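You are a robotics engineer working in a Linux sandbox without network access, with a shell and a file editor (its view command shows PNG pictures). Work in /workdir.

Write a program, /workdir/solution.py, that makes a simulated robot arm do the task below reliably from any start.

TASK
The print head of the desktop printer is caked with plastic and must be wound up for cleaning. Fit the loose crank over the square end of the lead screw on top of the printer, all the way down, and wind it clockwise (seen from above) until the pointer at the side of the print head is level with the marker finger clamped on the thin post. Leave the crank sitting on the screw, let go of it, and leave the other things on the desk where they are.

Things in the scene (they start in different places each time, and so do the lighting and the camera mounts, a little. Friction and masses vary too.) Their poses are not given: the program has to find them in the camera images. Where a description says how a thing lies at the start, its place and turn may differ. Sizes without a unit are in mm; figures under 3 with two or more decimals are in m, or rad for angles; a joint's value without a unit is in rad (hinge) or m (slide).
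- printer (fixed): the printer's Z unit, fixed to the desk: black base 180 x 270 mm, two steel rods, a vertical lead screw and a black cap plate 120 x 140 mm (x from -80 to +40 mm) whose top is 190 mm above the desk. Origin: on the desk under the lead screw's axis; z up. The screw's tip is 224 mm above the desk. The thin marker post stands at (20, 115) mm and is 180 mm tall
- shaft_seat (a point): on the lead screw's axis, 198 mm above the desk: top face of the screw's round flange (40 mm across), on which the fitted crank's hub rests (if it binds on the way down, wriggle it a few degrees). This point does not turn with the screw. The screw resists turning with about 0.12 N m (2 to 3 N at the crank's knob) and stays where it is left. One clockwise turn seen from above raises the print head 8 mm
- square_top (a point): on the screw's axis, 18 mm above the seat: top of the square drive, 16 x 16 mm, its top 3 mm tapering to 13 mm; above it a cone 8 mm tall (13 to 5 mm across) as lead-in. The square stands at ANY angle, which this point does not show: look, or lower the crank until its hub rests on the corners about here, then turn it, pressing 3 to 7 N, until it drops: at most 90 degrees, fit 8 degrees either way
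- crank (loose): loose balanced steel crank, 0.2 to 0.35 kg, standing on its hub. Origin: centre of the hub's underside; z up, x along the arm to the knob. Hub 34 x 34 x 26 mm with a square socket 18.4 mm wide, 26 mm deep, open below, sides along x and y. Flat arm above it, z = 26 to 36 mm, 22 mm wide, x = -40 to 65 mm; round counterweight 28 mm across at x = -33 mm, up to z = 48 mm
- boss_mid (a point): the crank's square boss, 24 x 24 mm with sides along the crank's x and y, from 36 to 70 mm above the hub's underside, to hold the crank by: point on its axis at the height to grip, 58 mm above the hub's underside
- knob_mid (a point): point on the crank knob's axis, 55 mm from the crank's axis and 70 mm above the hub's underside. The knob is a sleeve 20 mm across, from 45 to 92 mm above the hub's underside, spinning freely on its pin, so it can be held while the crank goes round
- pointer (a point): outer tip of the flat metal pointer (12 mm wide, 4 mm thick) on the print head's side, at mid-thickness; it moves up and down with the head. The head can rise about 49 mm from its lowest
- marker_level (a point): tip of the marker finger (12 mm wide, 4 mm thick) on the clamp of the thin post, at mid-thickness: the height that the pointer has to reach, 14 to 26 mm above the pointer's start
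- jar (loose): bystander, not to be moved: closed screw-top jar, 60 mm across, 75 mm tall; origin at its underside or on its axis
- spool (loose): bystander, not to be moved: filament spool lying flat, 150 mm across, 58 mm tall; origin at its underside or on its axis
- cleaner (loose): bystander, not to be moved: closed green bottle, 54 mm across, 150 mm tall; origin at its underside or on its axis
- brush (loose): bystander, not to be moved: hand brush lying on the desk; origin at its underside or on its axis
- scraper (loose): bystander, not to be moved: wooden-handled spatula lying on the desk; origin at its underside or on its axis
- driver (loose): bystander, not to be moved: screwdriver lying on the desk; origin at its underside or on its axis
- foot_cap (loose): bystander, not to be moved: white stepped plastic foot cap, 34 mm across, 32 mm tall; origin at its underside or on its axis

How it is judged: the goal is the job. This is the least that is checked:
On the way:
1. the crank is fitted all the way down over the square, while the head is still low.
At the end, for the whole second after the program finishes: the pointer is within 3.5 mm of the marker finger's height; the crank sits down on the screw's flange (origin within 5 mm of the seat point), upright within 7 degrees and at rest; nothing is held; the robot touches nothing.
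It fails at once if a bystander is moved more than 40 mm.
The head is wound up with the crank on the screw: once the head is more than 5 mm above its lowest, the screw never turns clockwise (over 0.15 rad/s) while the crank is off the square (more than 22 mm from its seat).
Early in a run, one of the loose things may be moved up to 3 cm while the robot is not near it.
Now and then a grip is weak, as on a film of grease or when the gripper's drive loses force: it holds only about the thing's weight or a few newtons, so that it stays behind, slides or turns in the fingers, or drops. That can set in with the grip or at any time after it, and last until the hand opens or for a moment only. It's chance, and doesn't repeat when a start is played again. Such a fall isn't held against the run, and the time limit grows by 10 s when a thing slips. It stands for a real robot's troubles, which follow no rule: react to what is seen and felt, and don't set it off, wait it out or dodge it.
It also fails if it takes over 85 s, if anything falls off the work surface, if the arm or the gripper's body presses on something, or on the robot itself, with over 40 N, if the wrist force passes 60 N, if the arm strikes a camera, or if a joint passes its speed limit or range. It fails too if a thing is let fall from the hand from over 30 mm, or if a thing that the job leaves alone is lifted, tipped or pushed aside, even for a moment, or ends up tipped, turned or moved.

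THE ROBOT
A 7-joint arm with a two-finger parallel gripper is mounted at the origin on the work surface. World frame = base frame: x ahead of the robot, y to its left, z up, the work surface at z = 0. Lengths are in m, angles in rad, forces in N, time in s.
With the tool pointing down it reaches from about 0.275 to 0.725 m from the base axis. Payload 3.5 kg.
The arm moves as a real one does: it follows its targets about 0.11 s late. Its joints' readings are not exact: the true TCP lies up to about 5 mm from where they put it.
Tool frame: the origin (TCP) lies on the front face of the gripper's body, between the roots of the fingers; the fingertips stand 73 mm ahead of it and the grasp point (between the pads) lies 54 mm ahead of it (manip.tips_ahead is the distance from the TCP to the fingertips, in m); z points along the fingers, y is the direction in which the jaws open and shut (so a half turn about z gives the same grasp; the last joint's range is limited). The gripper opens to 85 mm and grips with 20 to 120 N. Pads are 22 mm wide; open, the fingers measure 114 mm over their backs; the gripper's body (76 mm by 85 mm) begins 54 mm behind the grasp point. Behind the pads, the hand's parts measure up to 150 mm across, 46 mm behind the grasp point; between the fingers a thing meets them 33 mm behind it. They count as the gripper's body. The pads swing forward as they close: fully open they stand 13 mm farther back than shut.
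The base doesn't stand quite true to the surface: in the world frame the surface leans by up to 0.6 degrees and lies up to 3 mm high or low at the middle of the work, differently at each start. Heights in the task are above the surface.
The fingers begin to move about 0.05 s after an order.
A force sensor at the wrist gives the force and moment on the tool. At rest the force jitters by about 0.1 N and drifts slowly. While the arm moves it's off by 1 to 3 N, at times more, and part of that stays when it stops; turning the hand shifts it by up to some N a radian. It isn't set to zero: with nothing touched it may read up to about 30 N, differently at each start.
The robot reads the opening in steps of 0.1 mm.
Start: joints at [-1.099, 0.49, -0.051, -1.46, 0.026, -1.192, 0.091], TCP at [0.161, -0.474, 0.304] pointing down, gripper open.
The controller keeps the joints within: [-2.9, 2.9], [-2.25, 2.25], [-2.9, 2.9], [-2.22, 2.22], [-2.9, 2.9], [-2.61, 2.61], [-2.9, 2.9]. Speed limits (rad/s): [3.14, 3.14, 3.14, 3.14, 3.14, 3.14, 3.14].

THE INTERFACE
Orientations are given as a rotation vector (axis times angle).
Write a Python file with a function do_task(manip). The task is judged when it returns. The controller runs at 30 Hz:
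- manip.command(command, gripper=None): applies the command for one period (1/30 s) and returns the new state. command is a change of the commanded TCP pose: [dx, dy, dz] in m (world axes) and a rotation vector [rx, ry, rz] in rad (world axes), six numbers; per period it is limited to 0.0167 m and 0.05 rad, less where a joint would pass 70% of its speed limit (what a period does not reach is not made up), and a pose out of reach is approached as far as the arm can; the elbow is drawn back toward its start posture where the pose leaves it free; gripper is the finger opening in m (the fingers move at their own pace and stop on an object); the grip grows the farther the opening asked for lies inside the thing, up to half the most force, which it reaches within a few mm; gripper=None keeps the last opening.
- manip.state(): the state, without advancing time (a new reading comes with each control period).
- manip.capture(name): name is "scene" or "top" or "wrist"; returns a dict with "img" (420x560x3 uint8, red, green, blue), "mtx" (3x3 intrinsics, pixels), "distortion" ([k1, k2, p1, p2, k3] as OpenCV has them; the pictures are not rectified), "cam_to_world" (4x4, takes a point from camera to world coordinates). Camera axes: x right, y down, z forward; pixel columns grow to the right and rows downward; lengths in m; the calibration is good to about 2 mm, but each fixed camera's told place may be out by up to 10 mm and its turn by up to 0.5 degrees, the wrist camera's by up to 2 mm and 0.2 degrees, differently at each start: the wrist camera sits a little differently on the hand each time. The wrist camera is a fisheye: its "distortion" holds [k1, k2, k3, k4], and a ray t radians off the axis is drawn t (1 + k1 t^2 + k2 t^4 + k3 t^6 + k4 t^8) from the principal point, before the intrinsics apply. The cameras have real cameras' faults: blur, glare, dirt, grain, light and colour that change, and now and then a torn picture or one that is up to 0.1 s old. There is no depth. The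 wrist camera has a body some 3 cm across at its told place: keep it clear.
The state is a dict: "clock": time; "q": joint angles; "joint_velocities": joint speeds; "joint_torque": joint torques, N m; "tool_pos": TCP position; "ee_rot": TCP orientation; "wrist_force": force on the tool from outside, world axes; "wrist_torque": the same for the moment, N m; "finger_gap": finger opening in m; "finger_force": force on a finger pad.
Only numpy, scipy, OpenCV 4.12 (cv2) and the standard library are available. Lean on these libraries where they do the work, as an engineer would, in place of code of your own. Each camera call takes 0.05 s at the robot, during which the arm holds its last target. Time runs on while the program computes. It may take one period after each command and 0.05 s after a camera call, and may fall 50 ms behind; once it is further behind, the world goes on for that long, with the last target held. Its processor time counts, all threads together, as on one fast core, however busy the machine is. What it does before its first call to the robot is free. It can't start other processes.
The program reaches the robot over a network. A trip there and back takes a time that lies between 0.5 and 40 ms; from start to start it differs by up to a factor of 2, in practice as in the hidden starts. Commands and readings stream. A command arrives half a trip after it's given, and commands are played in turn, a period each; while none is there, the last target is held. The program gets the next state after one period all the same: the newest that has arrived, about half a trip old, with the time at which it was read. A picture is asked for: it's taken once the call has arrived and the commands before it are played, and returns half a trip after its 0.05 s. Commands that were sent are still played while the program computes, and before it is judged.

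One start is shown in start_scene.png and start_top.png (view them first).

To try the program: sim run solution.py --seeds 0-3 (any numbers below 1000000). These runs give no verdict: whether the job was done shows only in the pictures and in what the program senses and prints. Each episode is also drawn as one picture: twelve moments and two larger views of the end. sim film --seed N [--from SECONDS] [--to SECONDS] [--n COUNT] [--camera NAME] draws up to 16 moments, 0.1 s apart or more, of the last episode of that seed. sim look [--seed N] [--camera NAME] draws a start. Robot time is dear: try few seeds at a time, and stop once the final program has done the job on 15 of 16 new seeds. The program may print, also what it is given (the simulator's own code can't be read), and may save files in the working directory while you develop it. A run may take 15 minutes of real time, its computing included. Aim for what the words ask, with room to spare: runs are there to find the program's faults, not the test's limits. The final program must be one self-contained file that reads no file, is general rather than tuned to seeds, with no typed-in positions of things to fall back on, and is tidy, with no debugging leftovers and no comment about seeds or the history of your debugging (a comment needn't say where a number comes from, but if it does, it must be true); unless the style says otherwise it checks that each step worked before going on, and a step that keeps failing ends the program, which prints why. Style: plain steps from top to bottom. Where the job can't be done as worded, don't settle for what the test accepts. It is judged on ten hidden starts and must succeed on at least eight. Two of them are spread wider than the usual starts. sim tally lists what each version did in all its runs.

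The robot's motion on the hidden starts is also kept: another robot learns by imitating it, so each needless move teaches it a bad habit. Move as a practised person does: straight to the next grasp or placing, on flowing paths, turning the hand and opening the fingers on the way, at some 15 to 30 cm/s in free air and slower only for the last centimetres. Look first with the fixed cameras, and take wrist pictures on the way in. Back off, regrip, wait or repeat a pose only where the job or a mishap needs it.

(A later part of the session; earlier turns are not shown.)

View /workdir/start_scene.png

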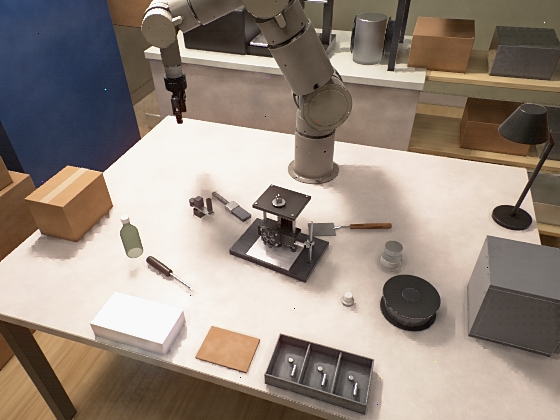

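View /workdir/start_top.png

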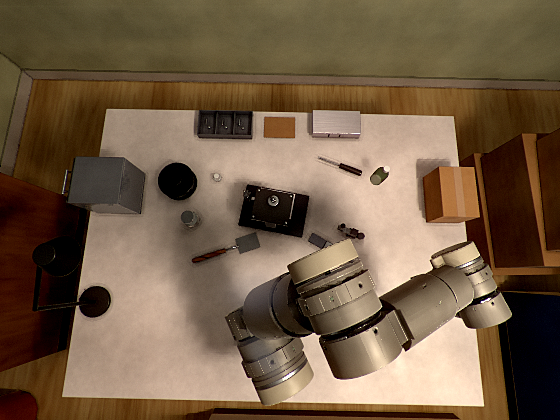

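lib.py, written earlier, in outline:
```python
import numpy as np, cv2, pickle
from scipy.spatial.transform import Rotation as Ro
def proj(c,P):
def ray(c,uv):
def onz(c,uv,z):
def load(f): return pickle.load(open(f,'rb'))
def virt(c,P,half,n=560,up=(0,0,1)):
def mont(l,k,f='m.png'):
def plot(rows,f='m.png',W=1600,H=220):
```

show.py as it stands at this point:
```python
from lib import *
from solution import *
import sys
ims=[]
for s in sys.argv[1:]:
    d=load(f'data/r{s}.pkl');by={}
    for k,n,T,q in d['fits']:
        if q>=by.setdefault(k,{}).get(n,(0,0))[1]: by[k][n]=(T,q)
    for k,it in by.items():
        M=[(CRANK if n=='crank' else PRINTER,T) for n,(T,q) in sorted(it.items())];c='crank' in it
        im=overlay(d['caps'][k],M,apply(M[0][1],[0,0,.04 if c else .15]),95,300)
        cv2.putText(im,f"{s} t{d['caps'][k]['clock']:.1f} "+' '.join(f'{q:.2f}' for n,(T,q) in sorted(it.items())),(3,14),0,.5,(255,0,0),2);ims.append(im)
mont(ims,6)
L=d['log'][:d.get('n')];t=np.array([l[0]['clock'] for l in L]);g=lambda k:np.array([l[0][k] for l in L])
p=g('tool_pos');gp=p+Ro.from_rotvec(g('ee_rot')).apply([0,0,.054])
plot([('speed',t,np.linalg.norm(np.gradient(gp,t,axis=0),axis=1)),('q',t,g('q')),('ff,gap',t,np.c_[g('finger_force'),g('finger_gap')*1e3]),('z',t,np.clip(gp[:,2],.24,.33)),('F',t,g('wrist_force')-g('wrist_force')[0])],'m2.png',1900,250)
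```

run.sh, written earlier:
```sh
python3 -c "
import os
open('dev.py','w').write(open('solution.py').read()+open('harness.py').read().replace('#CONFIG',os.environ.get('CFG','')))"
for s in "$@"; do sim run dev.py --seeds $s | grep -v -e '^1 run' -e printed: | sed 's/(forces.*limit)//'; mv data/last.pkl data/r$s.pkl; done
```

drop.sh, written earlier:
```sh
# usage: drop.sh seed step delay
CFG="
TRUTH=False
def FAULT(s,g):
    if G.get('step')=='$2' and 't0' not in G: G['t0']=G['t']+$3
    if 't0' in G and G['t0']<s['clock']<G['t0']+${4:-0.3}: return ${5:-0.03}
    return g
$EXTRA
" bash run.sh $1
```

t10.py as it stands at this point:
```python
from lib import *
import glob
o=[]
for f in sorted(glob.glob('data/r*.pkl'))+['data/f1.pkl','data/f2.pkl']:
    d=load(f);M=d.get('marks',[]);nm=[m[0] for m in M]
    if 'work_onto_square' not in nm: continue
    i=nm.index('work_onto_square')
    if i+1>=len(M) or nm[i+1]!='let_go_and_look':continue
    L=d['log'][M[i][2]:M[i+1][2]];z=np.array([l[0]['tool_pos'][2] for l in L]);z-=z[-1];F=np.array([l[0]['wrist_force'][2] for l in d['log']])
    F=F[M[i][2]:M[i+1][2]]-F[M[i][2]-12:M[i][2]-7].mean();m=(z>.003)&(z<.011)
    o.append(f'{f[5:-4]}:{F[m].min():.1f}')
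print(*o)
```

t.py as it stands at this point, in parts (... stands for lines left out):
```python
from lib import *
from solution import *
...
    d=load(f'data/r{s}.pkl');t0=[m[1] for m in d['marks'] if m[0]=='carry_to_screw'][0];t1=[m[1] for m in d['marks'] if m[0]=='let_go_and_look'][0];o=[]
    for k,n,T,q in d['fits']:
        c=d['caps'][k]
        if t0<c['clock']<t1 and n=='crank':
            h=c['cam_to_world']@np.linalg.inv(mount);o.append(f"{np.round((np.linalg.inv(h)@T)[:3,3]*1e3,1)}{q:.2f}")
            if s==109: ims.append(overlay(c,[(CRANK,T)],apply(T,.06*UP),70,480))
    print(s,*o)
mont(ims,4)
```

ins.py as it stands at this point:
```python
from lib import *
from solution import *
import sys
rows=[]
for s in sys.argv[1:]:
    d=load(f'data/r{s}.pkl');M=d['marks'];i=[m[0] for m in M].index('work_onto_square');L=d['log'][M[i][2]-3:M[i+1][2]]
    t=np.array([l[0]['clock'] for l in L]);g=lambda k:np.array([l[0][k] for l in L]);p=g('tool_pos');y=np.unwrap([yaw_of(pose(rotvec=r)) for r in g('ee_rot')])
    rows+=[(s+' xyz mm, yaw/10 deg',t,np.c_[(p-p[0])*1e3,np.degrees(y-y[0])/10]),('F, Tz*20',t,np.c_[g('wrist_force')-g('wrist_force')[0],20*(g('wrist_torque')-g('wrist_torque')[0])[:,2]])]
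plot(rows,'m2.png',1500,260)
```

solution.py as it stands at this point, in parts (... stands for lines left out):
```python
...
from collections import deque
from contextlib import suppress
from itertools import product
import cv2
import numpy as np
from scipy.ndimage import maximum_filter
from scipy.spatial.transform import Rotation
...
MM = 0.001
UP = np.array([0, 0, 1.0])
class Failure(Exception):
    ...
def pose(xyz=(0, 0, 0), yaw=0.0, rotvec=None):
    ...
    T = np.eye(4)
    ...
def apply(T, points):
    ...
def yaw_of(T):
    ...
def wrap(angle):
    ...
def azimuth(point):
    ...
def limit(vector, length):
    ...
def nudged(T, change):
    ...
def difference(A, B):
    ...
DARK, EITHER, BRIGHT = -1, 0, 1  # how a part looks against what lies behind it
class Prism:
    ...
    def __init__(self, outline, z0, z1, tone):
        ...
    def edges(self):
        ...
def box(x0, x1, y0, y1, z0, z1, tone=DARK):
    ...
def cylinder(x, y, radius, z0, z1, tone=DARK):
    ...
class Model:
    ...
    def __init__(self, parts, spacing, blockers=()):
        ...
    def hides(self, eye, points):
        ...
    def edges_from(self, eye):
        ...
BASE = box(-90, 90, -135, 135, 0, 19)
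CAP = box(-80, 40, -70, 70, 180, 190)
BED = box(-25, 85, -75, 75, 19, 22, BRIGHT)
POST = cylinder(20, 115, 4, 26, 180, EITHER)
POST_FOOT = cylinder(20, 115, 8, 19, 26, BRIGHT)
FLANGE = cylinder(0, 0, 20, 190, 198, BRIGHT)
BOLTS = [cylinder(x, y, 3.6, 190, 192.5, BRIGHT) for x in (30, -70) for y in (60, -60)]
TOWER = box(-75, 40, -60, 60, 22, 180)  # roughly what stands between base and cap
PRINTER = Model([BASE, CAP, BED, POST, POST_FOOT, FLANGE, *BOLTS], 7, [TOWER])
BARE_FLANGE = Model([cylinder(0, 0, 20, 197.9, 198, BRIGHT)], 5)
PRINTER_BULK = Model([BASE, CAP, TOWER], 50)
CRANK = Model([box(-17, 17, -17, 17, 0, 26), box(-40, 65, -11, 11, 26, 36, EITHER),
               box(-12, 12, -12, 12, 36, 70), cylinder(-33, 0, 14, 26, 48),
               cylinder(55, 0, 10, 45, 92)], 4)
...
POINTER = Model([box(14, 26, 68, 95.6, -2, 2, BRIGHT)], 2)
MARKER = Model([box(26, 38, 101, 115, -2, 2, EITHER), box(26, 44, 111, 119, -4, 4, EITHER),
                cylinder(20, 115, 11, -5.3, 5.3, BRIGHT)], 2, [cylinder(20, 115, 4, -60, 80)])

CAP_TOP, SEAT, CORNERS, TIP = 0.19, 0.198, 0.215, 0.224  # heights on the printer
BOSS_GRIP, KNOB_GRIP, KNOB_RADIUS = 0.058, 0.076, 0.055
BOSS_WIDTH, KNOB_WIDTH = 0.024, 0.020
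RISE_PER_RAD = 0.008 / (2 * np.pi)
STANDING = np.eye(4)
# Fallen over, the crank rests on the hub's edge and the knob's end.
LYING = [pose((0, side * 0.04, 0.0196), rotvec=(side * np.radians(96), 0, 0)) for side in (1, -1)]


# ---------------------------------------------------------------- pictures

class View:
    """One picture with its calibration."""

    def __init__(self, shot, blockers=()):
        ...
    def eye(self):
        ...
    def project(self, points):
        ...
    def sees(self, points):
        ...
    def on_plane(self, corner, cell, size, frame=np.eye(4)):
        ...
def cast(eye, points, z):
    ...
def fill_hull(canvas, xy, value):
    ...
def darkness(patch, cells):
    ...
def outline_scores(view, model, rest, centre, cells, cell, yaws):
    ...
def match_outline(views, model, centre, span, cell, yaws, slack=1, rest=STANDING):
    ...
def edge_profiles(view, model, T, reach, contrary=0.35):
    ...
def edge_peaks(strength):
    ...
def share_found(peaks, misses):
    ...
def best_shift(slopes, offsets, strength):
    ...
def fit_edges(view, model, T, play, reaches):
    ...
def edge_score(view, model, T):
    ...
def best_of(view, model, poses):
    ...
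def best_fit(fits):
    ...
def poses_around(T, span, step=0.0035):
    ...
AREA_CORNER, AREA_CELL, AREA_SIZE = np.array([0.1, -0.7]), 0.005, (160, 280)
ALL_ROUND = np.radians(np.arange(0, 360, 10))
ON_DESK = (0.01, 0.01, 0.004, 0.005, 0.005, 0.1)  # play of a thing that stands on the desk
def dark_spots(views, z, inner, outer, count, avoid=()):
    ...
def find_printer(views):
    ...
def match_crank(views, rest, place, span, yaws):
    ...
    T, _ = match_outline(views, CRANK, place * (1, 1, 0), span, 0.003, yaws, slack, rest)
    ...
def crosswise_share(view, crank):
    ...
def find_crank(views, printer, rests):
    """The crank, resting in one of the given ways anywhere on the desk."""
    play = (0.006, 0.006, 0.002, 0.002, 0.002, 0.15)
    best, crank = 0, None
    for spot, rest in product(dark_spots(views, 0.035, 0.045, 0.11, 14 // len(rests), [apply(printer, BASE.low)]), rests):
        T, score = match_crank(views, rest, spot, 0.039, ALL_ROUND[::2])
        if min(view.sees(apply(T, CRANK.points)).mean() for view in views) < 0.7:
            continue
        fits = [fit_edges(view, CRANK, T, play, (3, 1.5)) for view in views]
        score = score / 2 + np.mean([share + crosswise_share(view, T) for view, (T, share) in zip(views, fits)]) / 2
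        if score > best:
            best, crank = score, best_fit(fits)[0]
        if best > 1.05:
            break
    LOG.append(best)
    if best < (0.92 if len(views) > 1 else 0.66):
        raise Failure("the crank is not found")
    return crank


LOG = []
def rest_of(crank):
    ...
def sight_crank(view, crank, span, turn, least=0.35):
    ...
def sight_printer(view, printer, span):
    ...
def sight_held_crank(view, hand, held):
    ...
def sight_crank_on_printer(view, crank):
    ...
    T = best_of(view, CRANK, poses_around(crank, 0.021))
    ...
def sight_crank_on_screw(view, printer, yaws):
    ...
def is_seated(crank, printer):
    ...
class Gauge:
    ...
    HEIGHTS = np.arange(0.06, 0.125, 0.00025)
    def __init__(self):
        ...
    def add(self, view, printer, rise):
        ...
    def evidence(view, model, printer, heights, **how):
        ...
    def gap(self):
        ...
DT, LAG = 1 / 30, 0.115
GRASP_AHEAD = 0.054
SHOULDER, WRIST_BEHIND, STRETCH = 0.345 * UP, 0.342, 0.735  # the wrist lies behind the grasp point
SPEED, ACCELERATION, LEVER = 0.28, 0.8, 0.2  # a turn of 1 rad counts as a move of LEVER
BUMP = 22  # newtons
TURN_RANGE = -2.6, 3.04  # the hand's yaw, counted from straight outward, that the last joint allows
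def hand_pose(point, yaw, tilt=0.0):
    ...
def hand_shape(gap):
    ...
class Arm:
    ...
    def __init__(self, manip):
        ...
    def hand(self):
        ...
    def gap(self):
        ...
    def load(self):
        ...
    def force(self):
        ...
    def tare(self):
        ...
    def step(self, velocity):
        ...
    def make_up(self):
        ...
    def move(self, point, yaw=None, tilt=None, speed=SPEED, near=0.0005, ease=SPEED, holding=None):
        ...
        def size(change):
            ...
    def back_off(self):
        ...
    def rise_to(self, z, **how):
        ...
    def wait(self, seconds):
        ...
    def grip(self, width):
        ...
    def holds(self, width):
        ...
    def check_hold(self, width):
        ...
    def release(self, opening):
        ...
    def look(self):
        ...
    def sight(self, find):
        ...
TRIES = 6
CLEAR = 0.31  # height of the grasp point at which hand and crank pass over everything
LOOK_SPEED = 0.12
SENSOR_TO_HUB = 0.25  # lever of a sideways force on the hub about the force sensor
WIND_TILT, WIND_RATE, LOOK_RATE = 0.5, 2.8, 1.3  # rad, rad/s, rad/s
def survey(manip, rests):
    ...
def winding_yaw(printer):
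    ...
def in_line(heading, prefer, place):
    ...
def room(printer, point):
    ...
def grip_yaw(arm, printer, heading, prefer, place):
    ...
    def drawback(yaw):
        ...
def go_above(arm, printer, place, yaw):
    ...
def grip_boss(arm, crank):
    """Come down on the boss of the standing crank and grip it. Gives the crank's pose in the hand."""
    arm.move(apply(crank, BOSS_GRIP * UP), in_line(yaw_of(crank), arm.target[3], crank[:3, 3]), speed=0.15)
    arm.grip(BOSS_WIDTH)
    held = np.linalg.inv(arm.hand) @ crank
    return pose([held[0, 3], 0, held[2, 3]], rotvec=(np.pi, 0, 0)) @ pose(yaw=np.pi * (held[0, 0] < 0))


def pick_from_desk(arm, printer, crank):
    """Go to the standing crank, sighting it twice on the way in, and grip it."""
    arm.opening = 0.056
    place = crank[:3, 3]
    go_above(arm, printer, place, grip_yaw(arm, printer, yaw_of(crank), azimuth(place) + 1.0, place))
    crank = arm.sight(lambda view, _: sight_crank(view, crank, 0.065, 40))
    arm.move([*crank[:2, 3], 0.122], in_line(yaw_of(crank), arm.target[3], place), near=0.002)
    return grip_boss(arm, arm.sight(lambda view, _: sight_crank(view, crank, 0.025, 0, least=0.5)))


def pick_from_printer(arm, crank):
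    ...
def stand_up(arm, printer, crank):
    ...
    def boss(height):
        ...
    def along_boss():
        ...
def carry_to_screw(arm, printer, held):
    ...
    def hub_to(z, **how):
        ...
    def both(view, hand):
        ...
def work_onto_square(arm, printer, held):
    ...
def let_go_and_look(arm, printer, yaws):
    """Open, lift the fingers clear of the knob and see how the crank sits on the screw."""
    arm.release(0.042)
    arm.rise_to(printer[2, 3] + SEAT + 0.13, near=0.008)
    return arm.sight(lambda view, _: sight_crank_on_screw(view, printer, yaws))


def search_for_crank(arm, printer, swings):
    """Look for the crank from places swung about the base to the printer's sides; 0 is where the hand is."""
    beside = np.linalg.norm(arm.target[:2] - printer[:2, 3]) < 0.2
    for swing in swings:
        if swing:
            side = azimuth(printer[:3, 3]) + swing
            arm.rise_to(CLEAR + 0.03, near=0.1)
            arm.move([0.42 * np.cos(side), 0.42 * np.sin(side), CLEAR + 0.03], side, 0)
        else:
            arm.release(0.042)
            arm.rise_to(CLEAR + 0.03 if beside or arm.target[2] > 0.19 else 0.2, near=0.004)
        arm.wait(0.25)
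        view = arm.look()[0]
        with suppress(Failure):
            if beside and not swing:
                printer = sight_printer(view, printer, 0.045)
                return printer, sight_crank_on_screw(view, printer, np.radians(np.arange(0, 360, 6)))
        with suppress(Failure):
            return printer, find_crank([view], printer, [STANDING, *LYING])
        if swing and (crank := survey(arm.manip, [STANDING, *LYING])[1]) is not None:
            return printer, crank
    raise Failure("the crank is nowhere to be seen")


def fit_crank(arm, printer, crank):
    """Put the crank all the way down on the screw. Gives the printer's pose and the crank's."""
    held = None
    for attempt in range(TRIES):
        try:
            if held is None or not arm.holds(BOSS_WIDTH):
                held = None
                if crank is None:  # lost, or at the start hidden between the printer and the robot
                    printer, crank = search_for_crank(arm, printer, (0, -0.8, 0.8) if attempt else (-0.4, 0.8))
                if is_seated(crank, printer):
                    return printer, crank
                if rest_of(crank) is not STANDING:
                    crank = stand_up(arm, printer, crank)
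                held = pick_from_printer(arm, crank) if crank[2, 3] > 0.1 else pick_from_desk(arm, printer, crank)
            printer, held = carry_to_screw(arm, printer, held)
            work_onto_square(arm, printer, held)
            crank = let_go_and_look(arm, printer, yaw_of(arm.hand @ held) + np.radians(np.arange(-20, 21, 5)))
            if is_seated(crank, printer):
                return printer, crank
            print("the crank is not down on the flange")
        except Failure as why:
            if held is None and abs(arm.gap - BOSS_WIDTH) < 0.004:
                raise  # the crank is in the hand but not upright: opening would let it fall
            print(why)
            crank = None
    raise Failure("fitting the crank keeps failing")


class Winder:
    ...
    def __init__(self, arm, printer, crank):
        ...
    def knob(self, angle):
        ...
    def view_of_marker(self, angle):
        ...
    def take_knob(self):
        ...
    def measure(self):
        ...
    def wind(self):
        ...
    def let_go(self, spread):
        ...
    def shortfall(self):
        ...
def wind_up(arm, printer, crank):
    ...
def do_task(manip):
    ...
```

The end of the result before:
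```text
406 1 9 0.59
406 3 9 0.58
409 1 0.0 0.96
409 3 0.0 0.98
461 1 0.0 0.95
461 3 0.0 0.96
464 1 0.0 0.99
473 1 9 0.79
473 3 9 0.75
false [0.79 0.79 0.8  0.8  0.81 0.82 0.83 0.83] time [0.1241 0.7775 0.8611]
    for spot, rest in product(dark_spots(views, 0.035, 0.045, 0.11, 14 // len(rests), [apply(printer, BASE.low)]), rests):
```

```bash
cd /workdir && python3 - <<'E'
s=open('solution.py').read()
s=s.replace('''    for spot, rest in product(dark_spots(views, 0.035, 0.045, 0.11, 14 // len(rests), [apply(printer, BASE.low)]), rests):
''','''    count, least = (14, 0.89) if len(views) > 1 else (6, 0.7)
    for spot, rest in product(dark_spots(views, 0.035, 0.045, 0.11, count, [apply(printer, BASE.low)]), rests):
''').replace("    if best < (0.92 if len(views) > 1 else 0.66):","    if best < least:")
open('solution.py','w').write(s)
E
cat > s4.py <<'E'
from lib import *
from solution import *
import solution as N,glob,pickle
H=lambda s:pose(s['tool_pos'],rotvec=s['ee_rot'])@pose([0,0,.054]);fc=N.dark_spots;tr=[];fa=[]
def go(v,P,C0):
    try:C=find_crank([v],P,[STANDING,*LYING]);ok=C0 is not None and np.linalg.norm(C[:2,3]-C0[:2,3])<.02 and C[2,2]>.9
    except Failure:ok=False
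    return round(LOG[-1],2),ok
for f in sorted(glob.glob('data/r*.pkl')):
    d=load(f);mount=np.linalg.inv(H(d['log'][0][0]))@d['caps'][0]['cam_to_world'];P=find_printer([View(c) for c in d['caps'][1:3]])
    k=d['fits'][0][0];C0=max((x for x in d['fits'] if x[0]==k),key=lambda x:x[3])[2];V=lambda c:View(c,[(hand_shape(.056),c['cam_to_world']@np.linalg.inv(mount))])
    if '405' in f: print('405',[go(V(c),P,None)[0] for c in d['caps'][3:]]);continue
    tr.append(go(V(d['caps'][k]),P,C0))
    fa+=[go(V(c),P,None)[0] for c in d['caps'][k+4:k+5]]
    N.dark_spots=lambda v,z,i,o,c,avoid=():fc(v,z,i,o,c,[*avoid,apply(C0,box(-120,120,-120,120,0,1).low)])
    fa.append(go(V(d['caps'][k]),P,None)[0]);N.dark_spots=fc
print(sorted((float(a),bool(b)) for a,b in tr)[:12],np.sort(fa)[-10:])
E
python3 s4.py; bash run.sh 405 406 473 | grep -v drawn
```

```text
405 [np.float64(0.79), np.float64(0.58), np.float64(0.56), np.float64(0.61), np.float64(0.71), np.float64(0.73), np.float64(0.56), np.float64(0.64), np.float64(0.72), np.float64(0.74), np.float64(0.54), np.float64(0.64), np.float64(0.58)]
[(0.55, False), (0.56, False), (0.62, False), (0.63, False), (0.68, False), (0.74, False), (0.74, True), (0.74, True), (0.79, True), (0.8, True), (0.8, True), (0.8, True)] [0.65 0.67 0.7  0.71 0.72 0.88 0.95 1.03 1.13 1.16]
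seed 405: ran (26.69 s, 1.26 s of it while the program computed)
  peaks : {'wrist_N': 15.0, 'joint_speed': 0.58}
    done: the head is wound up by 17.8 mm
    survey@0.0 fit_crank@0.0 pick_from@0.0 carry_to_@5.6 work_onto@8.8 let_go_an@11.3 wind_up@11.9 let_go_an@20.3 end@20.8
    shares c0.49 c0.76 c0.69 p0.85 c0.66 p0.88 p0.79 c0.66 p0.75 p0.71 p0.75 p0.73 p0.73 c0.59 gaps [17.8, 18.0, 17.8, 17.8] bare [0.36, 0.54]
    printer [ 0.5471 -0.1201 -0.0007] 0.29 held [ 0.9999  0.0056  0.0157 -0.0027  0.0011  0.0659]
    CLOSE-UP pointer 95.3 marker 95.5 error -0.2
seed 406: ran (33.93 s, 2.52 s of it while the program computed)
  peaks : {'wrist_N': 16.25, 'joint_speed': 0.45}
    the crank is not found by the fixed cameras
    the crank is not found by the fixed cameras
    done: the head is wound up by 25.3 mm
    survey@0.0 fit_crank@0.0 search_fo@0.0 pick_from@3.6 carry_to_@7.3 work_onto@12.5 let_go_an@15.8 wind_up@16.4 let_go_an@27.3 end@27.9
    shares c0.81 c0.64 c0.70 c0.63 p0.84 c0.73 p0.86 p0.80 c0.62 p0.73 p0.71 p0.73 p0.71 p0.65 c0.37 gaps [24.8, 25.0, 24.8, 25.3] bare [0.33, 0.36]
    printer [ 0.5585 -0.1631 -0.0004] -0.02 held [ 0.9999  0.0018  0.0106 -0.0014  0.0019  0.0587]
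    CLOSE-UP pointer 104.0 marker 104.3 error -0.2
seed 473: ran (28.65 s, 2.06 s of it while the program computed)
  peaks : {'wrist_N': 12.46, 'joint_speed': 0.49}
    the crank is not found by the fixed cameras
    the crank is not found by the fixed cameras
    done: the head is wound up by 18.8 mm
    survey@0.0 fit_crank@0.0 search_fo@0.0 pick_from@3.8 carry_to_@6.8 work_onto@9.8 let_go_an@12.6 wind_up@13.2 let_go_an@22.0 end@22.6
    shares c0.85 c0.86 c0.91 c0.69 p0.51 c0.74 p0.88 p0.83 c0.76 p0.75 p0.76 p0.77 p0.68 p0.68 c0.61 gaps [18.3, 18.3, 18.5, 18.8] bare [0.33, 0.27]
    printer [ 0.5422 -0.0864  0.0028] -0.2 held [-0.9999 -0.0022 -0.0116  0.0006  0.0013  0.0605]
    CLOSE-UP pointer 97.0 marker 96.0 error +1.0
```

```bash
cd /workdir && python3 - <<'E'
s=open('solution.py').read()
a='''        score = score / 2 + np.mean([share + crosswise_share(view, T) for view, (T, share) in zip(views, fits)]) / 2
        if score > best:
'''
assert a in s
s=s.replace(a,'''        crosswise = [crosswise_share(view, T) for view, (T, _) in zip(views, fits)]
        score = (score + np.mean([share for _, share in fits]) + np.mean(crosswise)) / 2
        if score > best and max(crosswise) > 0.4:
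''')
open('solution.py','w').write(s)
t=open('s4.py').read()
t=t.replace("if '405' in f: print('405',[go(V(c),P,None)[0] for c in d['caps'][3:]]);continue","pass").replace("    tr.append(go(V(d['caps'][k]),P,C0))","""    tr.append(go(V(d['caps'][k]),P,C0))
    if not tr[-1][1]:
        v=V(d['caps'][k]);sp=dark_spots([v],0.035, 0.045, 0.11, 6, [apply(P, BASE.low)]);print(f,tr[-1],np.linalg.norm(np.array(sp)-C0[:3,3],axis=1).round(3),v.sees(apply(C0,CRANK.points)).mean().round(2))
        ims.append(overlay(d['caps'][k],[(CRANK,C0)],apply(C0,[0,0,.04]),110,300))""").replace("    fa+=[go(V(c),P,None)[0] for c in d['caps'][k+4:k+5]]","    if len(d['caps'])==12:fa+=[go(V(c),P,None)[0] for c in d['caps'][k+4:k+5]]").replace("tr=[];","tr=[];ims=[];")+"mont(ims,4)\n"
open('s4.py','w').write(t)
E
python3 s4.py
```

View /workdir/m.png

```text
data/r104.pkl (np.float64(0.62), False) [0.027 0.066 0.161 0.105 0.277 0.021] 1.0
data/r105.pkl (np.float64(0.63), False) [0.015 0.111 0.052 0.143 0.2   0.122] 1.0
data/r14.pkl (np.float64(0.74), np.False_) [0.025 0.306 0.256 0.267 0.074 0.083] 0.98
data/r15.pkl (0, False) [0.011 0.191 0.283 0.098 0.299 0.138] 1.0
data/r2.pkl (np.float64(0.68), False) [0.009 0.17  0.154 0.192 0.046 0.145] 0.85
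data/r305.pkl (0, False) [0.096 0.339 0.142 0.281 0.306 0.027] 1.0
[(0.0, False), (0.0, False), (0.62, False), (0.63, False), (0.68, False), (0.74, False), (0.74, True), (0.74, True), (0.79, True), (0.8, True), (0.8, True), (0.8, True)] [0.  0.  0.  0.  0.  0.  0.  0.  0.  0.5]
```

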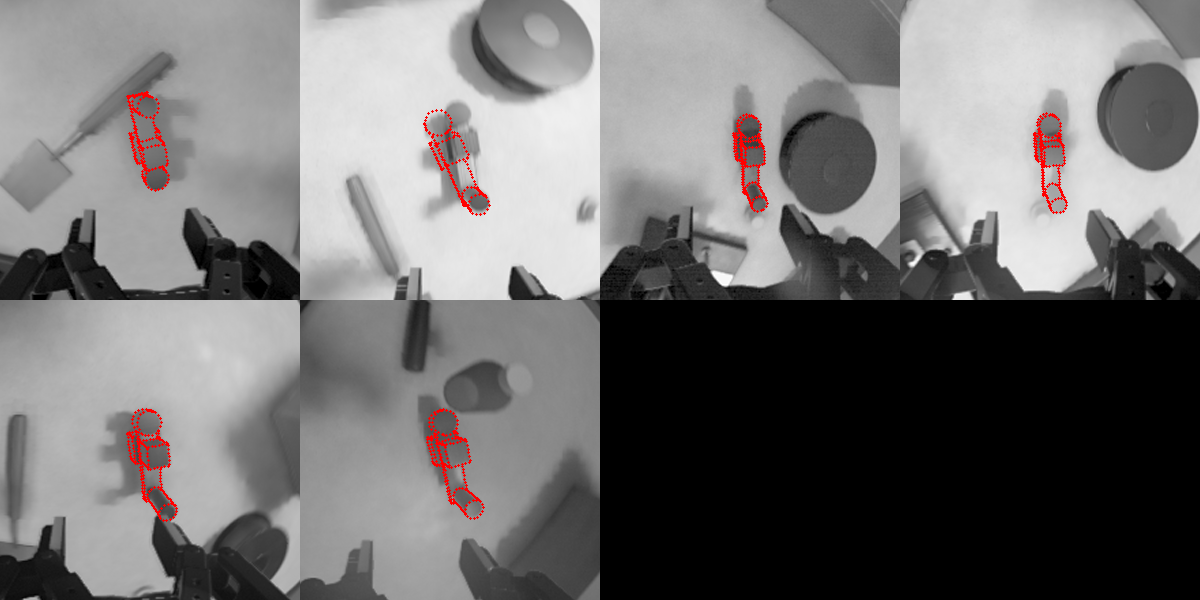

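```bash
cd /workdir && python3 - <<'E'
s=open('solution.py').read()
def sub(a,b):
    global s
    assert s.count(a)==1,a
    s=s.replace(a,b)
sub("(6, 0.7)","(6, 0.62)")
sub("    LOG.append(best)\n","");sub("LOG = []\n","")
sub("def search_for_crank(arm, printer, swings):","def search_for_crank(arm, printer, swings, last_seen):")
sub('''        with suppress(Failure):
            if beside and not swing:
''','''        with suppress(Failure):
            if last_seen is not None and last_seen[2, 3] < 0.1 and np.linalg.norm(view.eye - last_seen[:3, 3]) < 0.38:
                return printer, sight_crank(view, last_seen, 0.03, 20, least=0.5)
        with suppress(Failure):
            if beside and not swing:
''')
sub('''    held = None
    for attempt''','''    held, lost = None, crank is None
    for attempt in range(TRIES):@@''')
sub("@@ in range(TRIES):","")
sub('''                if crank is None:  # lost, or at the start hidden between the printer and the robot
                    printer, crank = search_for_crank(arm, printer, (0, -0.8, 0.8) if attempt else (-0.4, 0.8))
''','''                if lost:
                    swings = (0, -0.8, 0.8) if attempt else (-0.4, 0.8)  # at the start, printer and robot may hide it
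                    printer, crank = search_for_crank(arm, printer, swings, crank)
                    lost = False
''')
sub('''            print(why)
            crank = None
''','''            print(why)
            lost = True
''')
open('solution.py','w').write(s)
E
awk 'length>120' solution.py; grep -n -B3 -A3 "^def rest_of" solution.py
cat > s5.py <<'E'
from lib import *
from solution import *
import pickle
F=pickle.load(open('found.pkl','rb'));d=load('starts/400.pkl');st=d['state']
class A: mount=np.linalg.inv(pose(st['tool_pos'],rotvec=st['ee_rot'])@pose([0,0,.054]))@d['caps'][0]['cam_to_world']
for s,(P,C,B) in F.items():
    p=C[:3,3];y=grip_yaw(A,P,yaw_of(C),azimuth(p)+1,p);h=hand_pose(p,y)
    kn=min(room(P,apply(h,(x,sy*.07,0))) for x in(-.02,.02) for sy in(1,-1));cam=room(P,(h@A.mount)[:3,3])
    if kn<.07 or cam<.07 or abs(y-azimuth(p)-1)>1.58: print(s,f'turn {y-azimuth(p):.2f} miss {np.sin(y-yaw_of(C)):.2f} knuckle {kn*1e3:.0f} cam {cam*1e3:.0f}')
E
python3 s5.py
CFG="
TRUTH=False
_il=in_line
def in_line(h,p,pl): return _il(h+.3,p,pl)
def wind_up(a,p,c): print('seat',(np.linalg.inv(p)@c)[:3,3]);return 0
" bash run.sh 430 | grep -v drawn
```

```text
427-    return crank
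428-
429-
430:def rest_of(crank):
431-    """The way of resting that is closest to this pose."""
432-    return max((STANDING, *LYING), key=lambda rest: rest[2, :3] @ crank[2, :3])
433-
400 turn 0.35 miss -0.00 knuckle 63 cam 118
406 turn 1.21 miss 0.00 knuckle 48 cam 125
424 turn -1.28 miss 0.00 knuckle 88 cam 201
446 turn 0.03 miss 0.00 knuckle 22 cam 147
447 turn 2.49 miss 0.00 knuckle 65 cam 145
450 turn 0.62 miss 0.00 knuckle 47 cam 70
451 turn 0.06 miss -0.00 knuckle 38 cam 110
464 turn 0.13 miss -0.00 knuckle 64 cam 113
468 turn 1.90 miss 0.00 knuckle 23 cam 151
471 turn 1.43 miss 0.00 knuckle 62 cam 168
seed 430: ran (12.77 s, 0.65 s of it while the program computed)
  peaks : {'wrist_N': 12.46, 'joint_speed': 0.32}
    seat [ 0.     -0.0004  0.1979]
    done: the head is wound up by 0.0 mm
    survey@0.0 fit_crank@0.0 pick_from@0.0 carry_to_@3.7 work_onto@7.6 let_go_an@10.6 wind_up@11.2 end@11.2
    shares c0.53 c0.76 c0.39 p0.81 c0.33 p0.77 p0.76 c0.52 gaps None bare [0.47]
    printer [ 0.5136  0.1371 -0.001 ] 0.22 held [ 1.    -0.     0.    -0.     0.     0.062]
```

```bash
cd /workdir && cp data/r430.pkl keep/; export EXTRA="
def wind_up(a,p,c): print('seat',(np.linalg.inv(p)@c)[:3,3]);return 0"
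CFG="TRUTH=False$EXTRA" bash run.sh 446 468 450 451 465 435 | grep -v -e drawn -e 'printer \[' -e done:
bash drop.sh 401 carry_to_screw 0.05 0.4| grep -v drawn;  bash drop.sh 403 carry_to_screw 0.9 | grep -v drawn; unset EXTRA
cat > ba.py <<'E'
from lib import *
import sys
ims=[]
for s in sys.argv[1:]:
    d=load(f'data/r{s}.pkl');a=d['caps'][2]['img'];b=d['end'][0]['img']
    g=lambda x:(lambda y:np.clip(y/np.median(y)*150,0,255))(cv2.cvtColor(x,cv2.COLOR_RGB2GRAY).astype(float))
    im=np.uint8(np.dstack([g(b),g(b),g(a)]))[120:380,60:520].copy();cv2.putText(im,s,(2,14),0,.5,(0,255,255),2);ims.append(im)
mont(ims,4)
E
python3 ba.py 446 468 450 451 465 435 430 406 473 405 401 403
```

View /workdir/m.png

```text
seed 446: ran (12.89 s, 0.37 s of it while the program computed)
  peaks : {'wrist_N': 13.04, 'joint_speed': 0.56}
    seat [ 0.0015 -0.0002  0.1979]
    survey@0.0 fit_crank@0.0 pick_from@0.0 carry_to_@5.3 work_onto@8.2 let_go_an@10.7 wind_up@11.3 end@11.3
    shares c0.67 c0.62 c0.73 p0.76 c0.63 p0.84 p0.77 c0.72 gaps None bare [0.36]
seed 468: ran (13.04 s, 0.9 s of it while the program computed)
  peaks : {'wrist_N': 15.01, 'joint_speed': 0.24}
    seat [0.0005 0.0002 0.198 ]
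    survey@0.0 fit_crank@0.0 pick_from@0.0 carry_to_@5.7 work_onto@8.0 let_go_an@10.8 wind_up@11.5 end@11.5
    shares c0.64 c0.82 c0.71 p0.63 c0.72 p0.82 p0.74 c0.69 gaps None bare [0.36]
seed 450: ran (17.27 s, 0.84 s of it while the program computed)
  peaks : {'wrist_N': 14.73, 'joint_speed': 0.32}
    the crank slipped out of the fingers
    seat [0.0009 0.0001 0.198 ]
    survey@0.0 fit_crank@0.0 pick_from@0.0 carry_to_@3.7 search_fo@4.1 pick_from@5.6 carry_to_@8.5 work_onto@11.4 let_go_an@15.1 wind_up@15.7 end@15.7
    shares c0.67 c0.93 p0.94 c0.85 c0.84 c0.89 c0.65 p0.77 c0.68 p0.85 p0.84 c0.62 gaps None bare [1.0, 0.28]
seed 451: ran (13.94 s, 0.91 s of it while the program computed)
  peaks : {'wrist_N': 11.28, 'joint_speed': 0.38}
    seat [-0.0003 -0.0005  0.198 ]
    survey@0.0 fit_crank@0.0 pick_from@0.0 carry_to_@4.5 work_onto@8.3 let_go_an@11.8 wind_up@12.4 end@12.4
    shares c0.66 c0.85 c0.55 p0.72 c0.80 p0.88 p0.76 c0.45 gaps None bare [0.19]
seed 465: ran (15.94 s, 0.27 s of it while the program computed)
  peaks : {'wrist_N': 10.88, 'joint_speed': 0.41}
    the crank slipped out of the fingers
    seat [ 0.0005 -0.      0.198 ]
    survey@0.0 fit_crank@0.0 pick_from@0.0 carry_to_@3.4 search_fo@3.8 pick_from@4.8 carry_to_@6.6 work_onto@10.5 let_go_an@13.7 wind_up@14.4 end@14.4
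    shares c0.65 c0.82 c0.86 c0.87 c0.79 c0.61 p0.66 c0.66 p0.83 p0.76 c0.72 gaps None bare [0.42]
seed 435: ran (12.94 s, 0.53 s of it while the program computed)
  peaks : {'wrist_N': 12.06, 'joint_speed': 0.3}
    seat [-0.0009 -0.0004  0.198 ]
    survey@0.0 fit_crank@0.0 pick_from@0.0 carry_to_@4.2 work_onto@7.1 let_go_an@10.8 wind_up@11.4 end@11.4
    shares c0.51 c0.72 c0.72 p0.79 c0.72 p0.88 p0.79 c0.59 gaps None bare [0.31]
seed 401: ran (18.4 s, 0.24 s of it while the program computed)
  peaks : {'wrist_N': 21.4, 'joint_speed': 0.34}
    the crank slipped out of the fingers
    seat [ 0.0003 -0.0007  0.1981]
    done: the head is wound up by 0.0 mm
    survey@0.0 fit_crank@0.0 pick_from@0.0 carry_to_@5.7 search_fo@6.4 pick_from@7.7 carry_to_@10.1 work_onto@13.0 let_go_an@16.2 wind_up@16.8 end@16.8
    shares c0.76 c0.80 c0.87 c0.83 c0.86 c0.75 p0.69 c0.85 p0.86 p0.80 c0.72 gaps None bare [0.47]
    printer [0.512  0.1105 0.    ] 0.27 held [-1.      0.0049 -0.0041  0.0015  0.0007  0.0579]
seed 403: ran (59.95 s, 8.15 s of it while the program computed)
  peaks : {'wrist_N': 11.96, 'joint_speed': 0.7}
    the crank slipped out of the fingers
    the wrist camera does not see the crank where expected; looking again
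    the wrist camera does not see the crank where expected; looking again
    the wrist camera does not see the crank where expected
    the crank is not found by the fixed cameras
    the crank is not found by the fixed cameras
    the wrist camera does not see the crank where expected; looking again
    the wrist camera does not see the crank where expected; looking again
    the crank is not seen on the screw; looking again
    the crank is not seen on the screw; looking again
    the crank is not seen on the screw
    seat [-0.0001 -0.0006  0.1981]
    done: the head is wound up by 0.0 mm
    survey@0.0 fit_crank@0.0 pick_from@0.0 carry_to_@5.2 search_fo@6.6 pick_from@7.4 search_fo@9.8 survey@15.1 pick_from@23.2 carry_to_@27.7 work_onto@31.2 let_go_an@36.2 search_fo@37.6 stand_up@38.3 pick_from@47.4 carry_to_@50.8 work_onto@54.3 let_go_an@57.8 wind_up@58.4 end@58.4
    shares c0.42 c0.74 c0.57 c0.58 c0.59 c0.57 c0.54 c0.55 c0.36 c0.69 c0.41 c0.56 c0.56 c0.58 c0.53 p0.59 c0.53 p0.80 p0.82 c0.38 p0.80 c0.34 p0.85 c0.41 p0.86 c0.92 c0.74 c0.75 c0.67 c0.50 p0.66 c0.58 p0.82 p0.77 c0.52 gaps None bare [1.0, 1.0, 1.0, 1.0, 0.31]
    printer [ 0.6397  0.0359 -0.0025] 0.22 held [-0.9999 -0.0036 -0.0141 -0.0036  0.0026  0.0588]
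```

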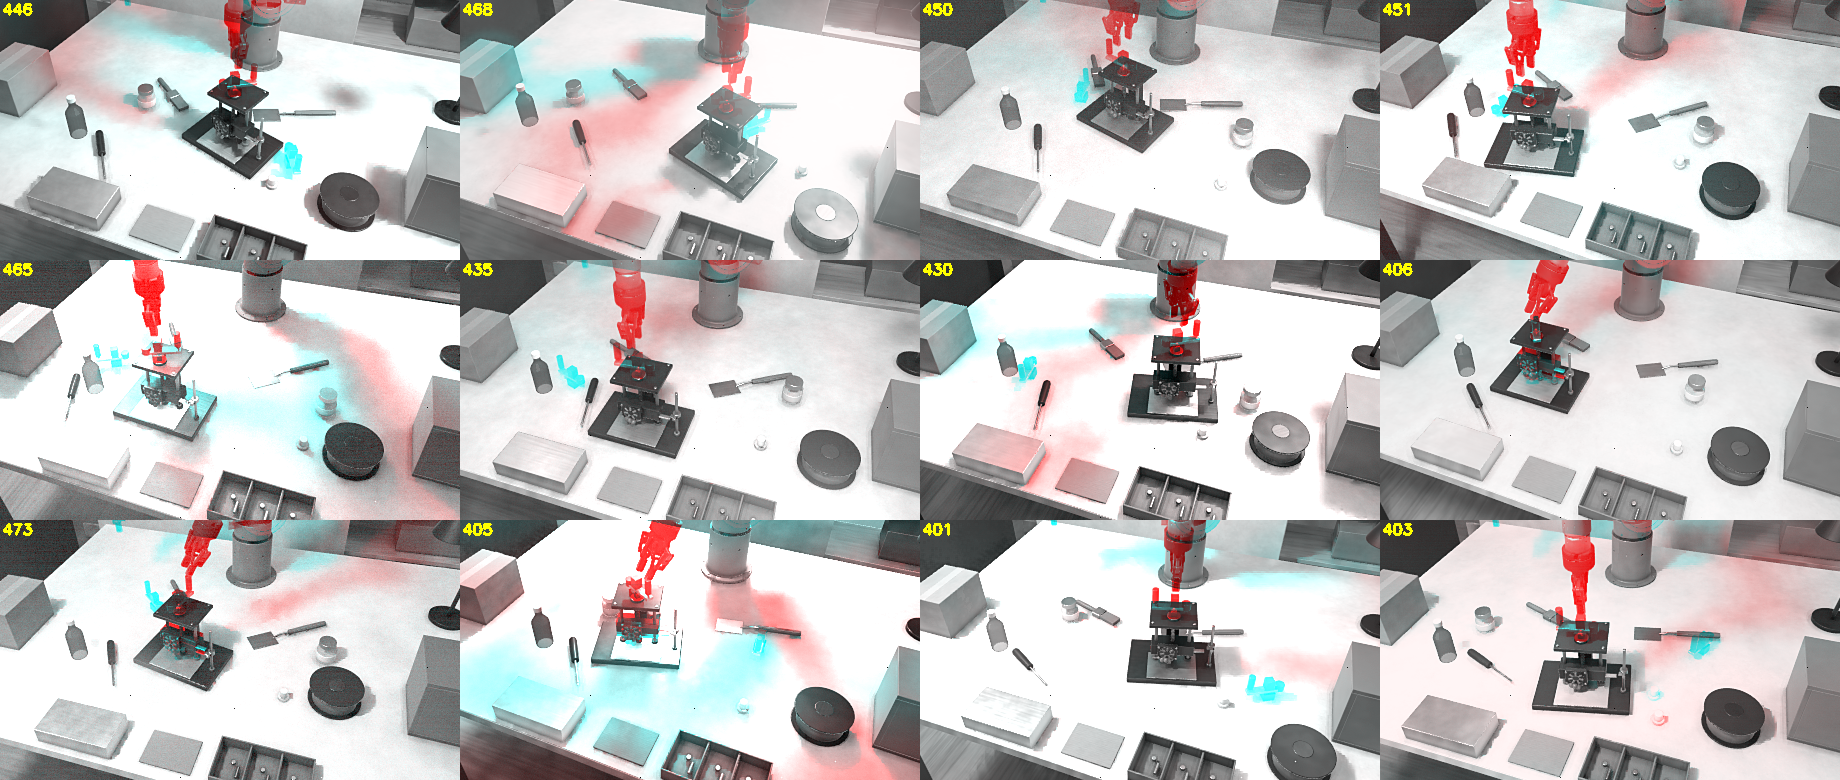

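```bash
cd /workdir && python3 show.py 403
```

View /workdir/m.png

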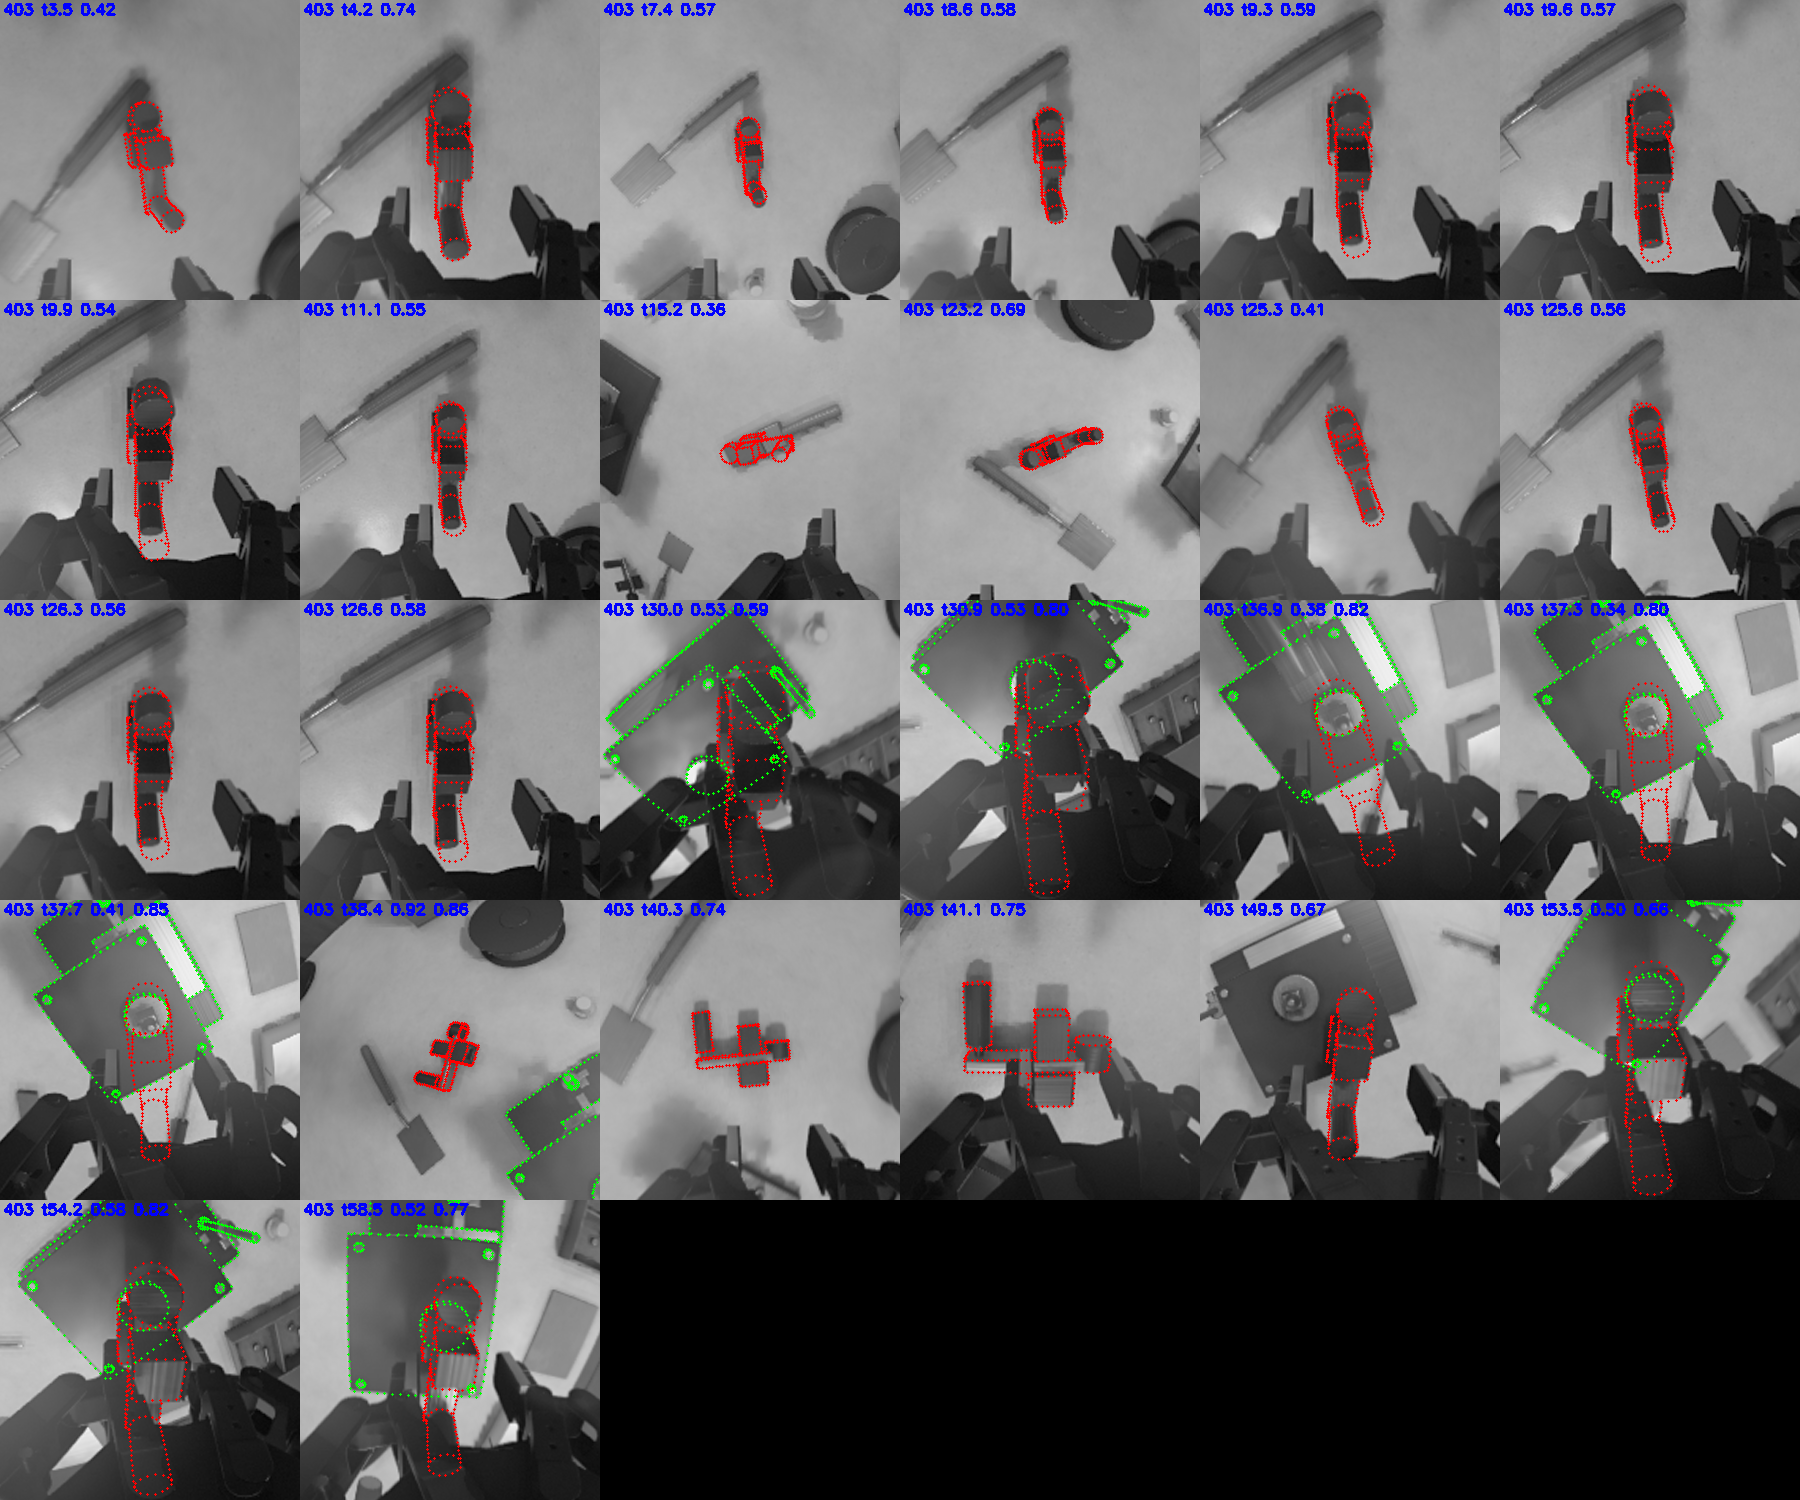

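```bash
cd /workdir && python3 - <<'E'
s=open('solution.py').read()
def sub(a,b):
    global s
    assert s.count(a)==1,a
    s=s.replace(a,b)
sub('''# Fallen over, the crank rests on the hub's edge and the knob's end.
LYING = [pose((0, side * 0.04, 0.0196), rotvec=(side * np.radians(96), 0, 0)) for side in (1, -1)]
''','''# Fallen over, the crank rests on the hub's edge and on the end of its knob or of its arm.
LYING = [pose((0, side * 0.04, 0.0196), rotvec=(side * np.radians(96), 0, 0)) for side in (1, -1)]
TIPPED = pose((-0.02, 0, 0.0081), rotvec=(0, np.arctan(26 / 48), 0))
RESTS = [STANDING, TIPPED, *LYING]
''')
s=s.replace("[STANDING, *LYING]","RESTS").replace("max((STANDING, *LYING), key","max(RESTS, key")
sub("if rest_of(crank) is not STANDING:","if crank[2, 2] < 0.5:")
sub("sight_crank(view, last_seen, 0.03, 20, least=0.5)","sight_crank(view, last_seen, 0.03, 20, least=0.64)")
sub('''    arm.move(apply(crank, BOSS_GRIP * UP), in_line(yaw_of(crank), arm.target[3], crank[:3, 3]), speed=0.15)
''','''    yaw = in_line(yaw_of(crank), arm.target[3], crank[:3, 3])
    tilt = np.arcsin(rest_of(crank)[0, 2]) * np.cos(yaw - yaw_of(crank))  # a tipped crank is taken along its boss
    arm.move(apply(crank, BOSS_GRIP * UP), yaw, tilt, speed=0.15)
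''')
sub("Come down on the boss of the standing crank and grip it.","Come down on the crank's boss and grip it.")
sub("Go to the standing crank, sighting","Go to the crank, sighting")
open('solution.py','w').write(s)
E
awk 'length>120' solution.py;export EXTRA="
def wind_up(a,p,c): print('seat',(np.linalg.inv(p)@c)[:3,3]);return 0"
bash drop.sh 403 carry_to_screw 0.9 | grep -v drawn; python3 show.py 403;  bash drop.sh 407 carry_to_screw 1.2 | grep -v drawn; bash drop.sh 400 carry_to_screw 0.8 | grep -v drawn; unset EXTRA
```

View /workdir/m.png

```text
seed 403: ran (29.88 s, 1.1 s of it while the program computed)
  peaks : {'wrist_N': 13.49, 'joint_speed': 0.46}
    the crank slipped out of the fingers
    seat [-0.0003 -0.0004  0.1981]
    done: the head is wound up by 0.0 mm
    survey@0.0 fit_crank@0.0 pick_from@0.0 carry_to_@5.2 search_fo@6.6 stand_up@7.4 pick_from@17.5 carry_to_@21.0 work_onto@24.5 let_go_an@27.7 wind_up@28.3 end@28.3
    shares c0.47 c0.76 c0.72 c0.60 c0.58 c0.65 c0.55 p0.75 c0.64 p0.81 p0.75 c0.31 gaps None bare [0.24]
    printer [ 0.6399  0.0362 -0.0025] 0.22 held [-1.     -0.0037  0.0003  0.      0.0019  0.0575]
seed 407: ran (27.28 s, 0.56 s of it while the program computed)
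  peaks : {'wrist_N': 16.33, 'joint_speed': 0.61}
    the crank slipped out of the fingers
    seat [ 0.0007 -0.0011  0.1979]
    done: the head is wound up by 0.0 mm
    survey@0.0 fit_crank@0.0 pick_from@0.0 carry_to_@5.5 search_fo@7.2 stand_up@8.0 pick_from@17.6 carry_to_@21.1 work_onto@22.6 let_go_an@25.1 wind_up@25.7 end@25.7
    shares c0.63 c0.87 p0.88 c0.81 c0.77 c0.66 c0.78 c0.62 p0.77 c0.72 p0.79 p0.79 c0.71 gaps None bare [0.39]
    printer [ 0.4991  0.0796 -0.0018] -0.01 held [ 0.9998  0.0054  0.0207 -0.0008  0.0005  0.0591]
seed 400: ran (29.93 s, 2.54 s of it while the program computed)
  peaks : {'wrist_N': 11.66, 'joint_speed': 0.7}
    the crank slipped out of the fingers
    the wrist camera does not see the crank where expected; looking again
    the wrist camera does not see the crank where expected; looking again
    seat [ 0.0009 -0.0004  0.1981]
    done: the head is wound up by 0.0 mm
    survey@0.0 fit_crank@0.0 pick_from@0.0 carry_to_@3.8 search_fo@5.0 stand_up@5.9 pick_from@18.5 carry_to_@21.9 work_onto@25.2 let_go_an@27.8 wind_up@28.4 end@28.4
    shares c0.61 c0.83 p0.93 c0.80 c0.50 c0.44 c0.48 c0.51 c0.77 c0.68 p0.77 c0.72 p0.82 p0.72 c0.79 gaps None bare [1.0, 0.25]
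    printer [ 0.5493 -0.0676  0.0026] -0.11 held [-0.9999 -0.0126 -0.0045 -0.0024  0.0011  0.0613]
```

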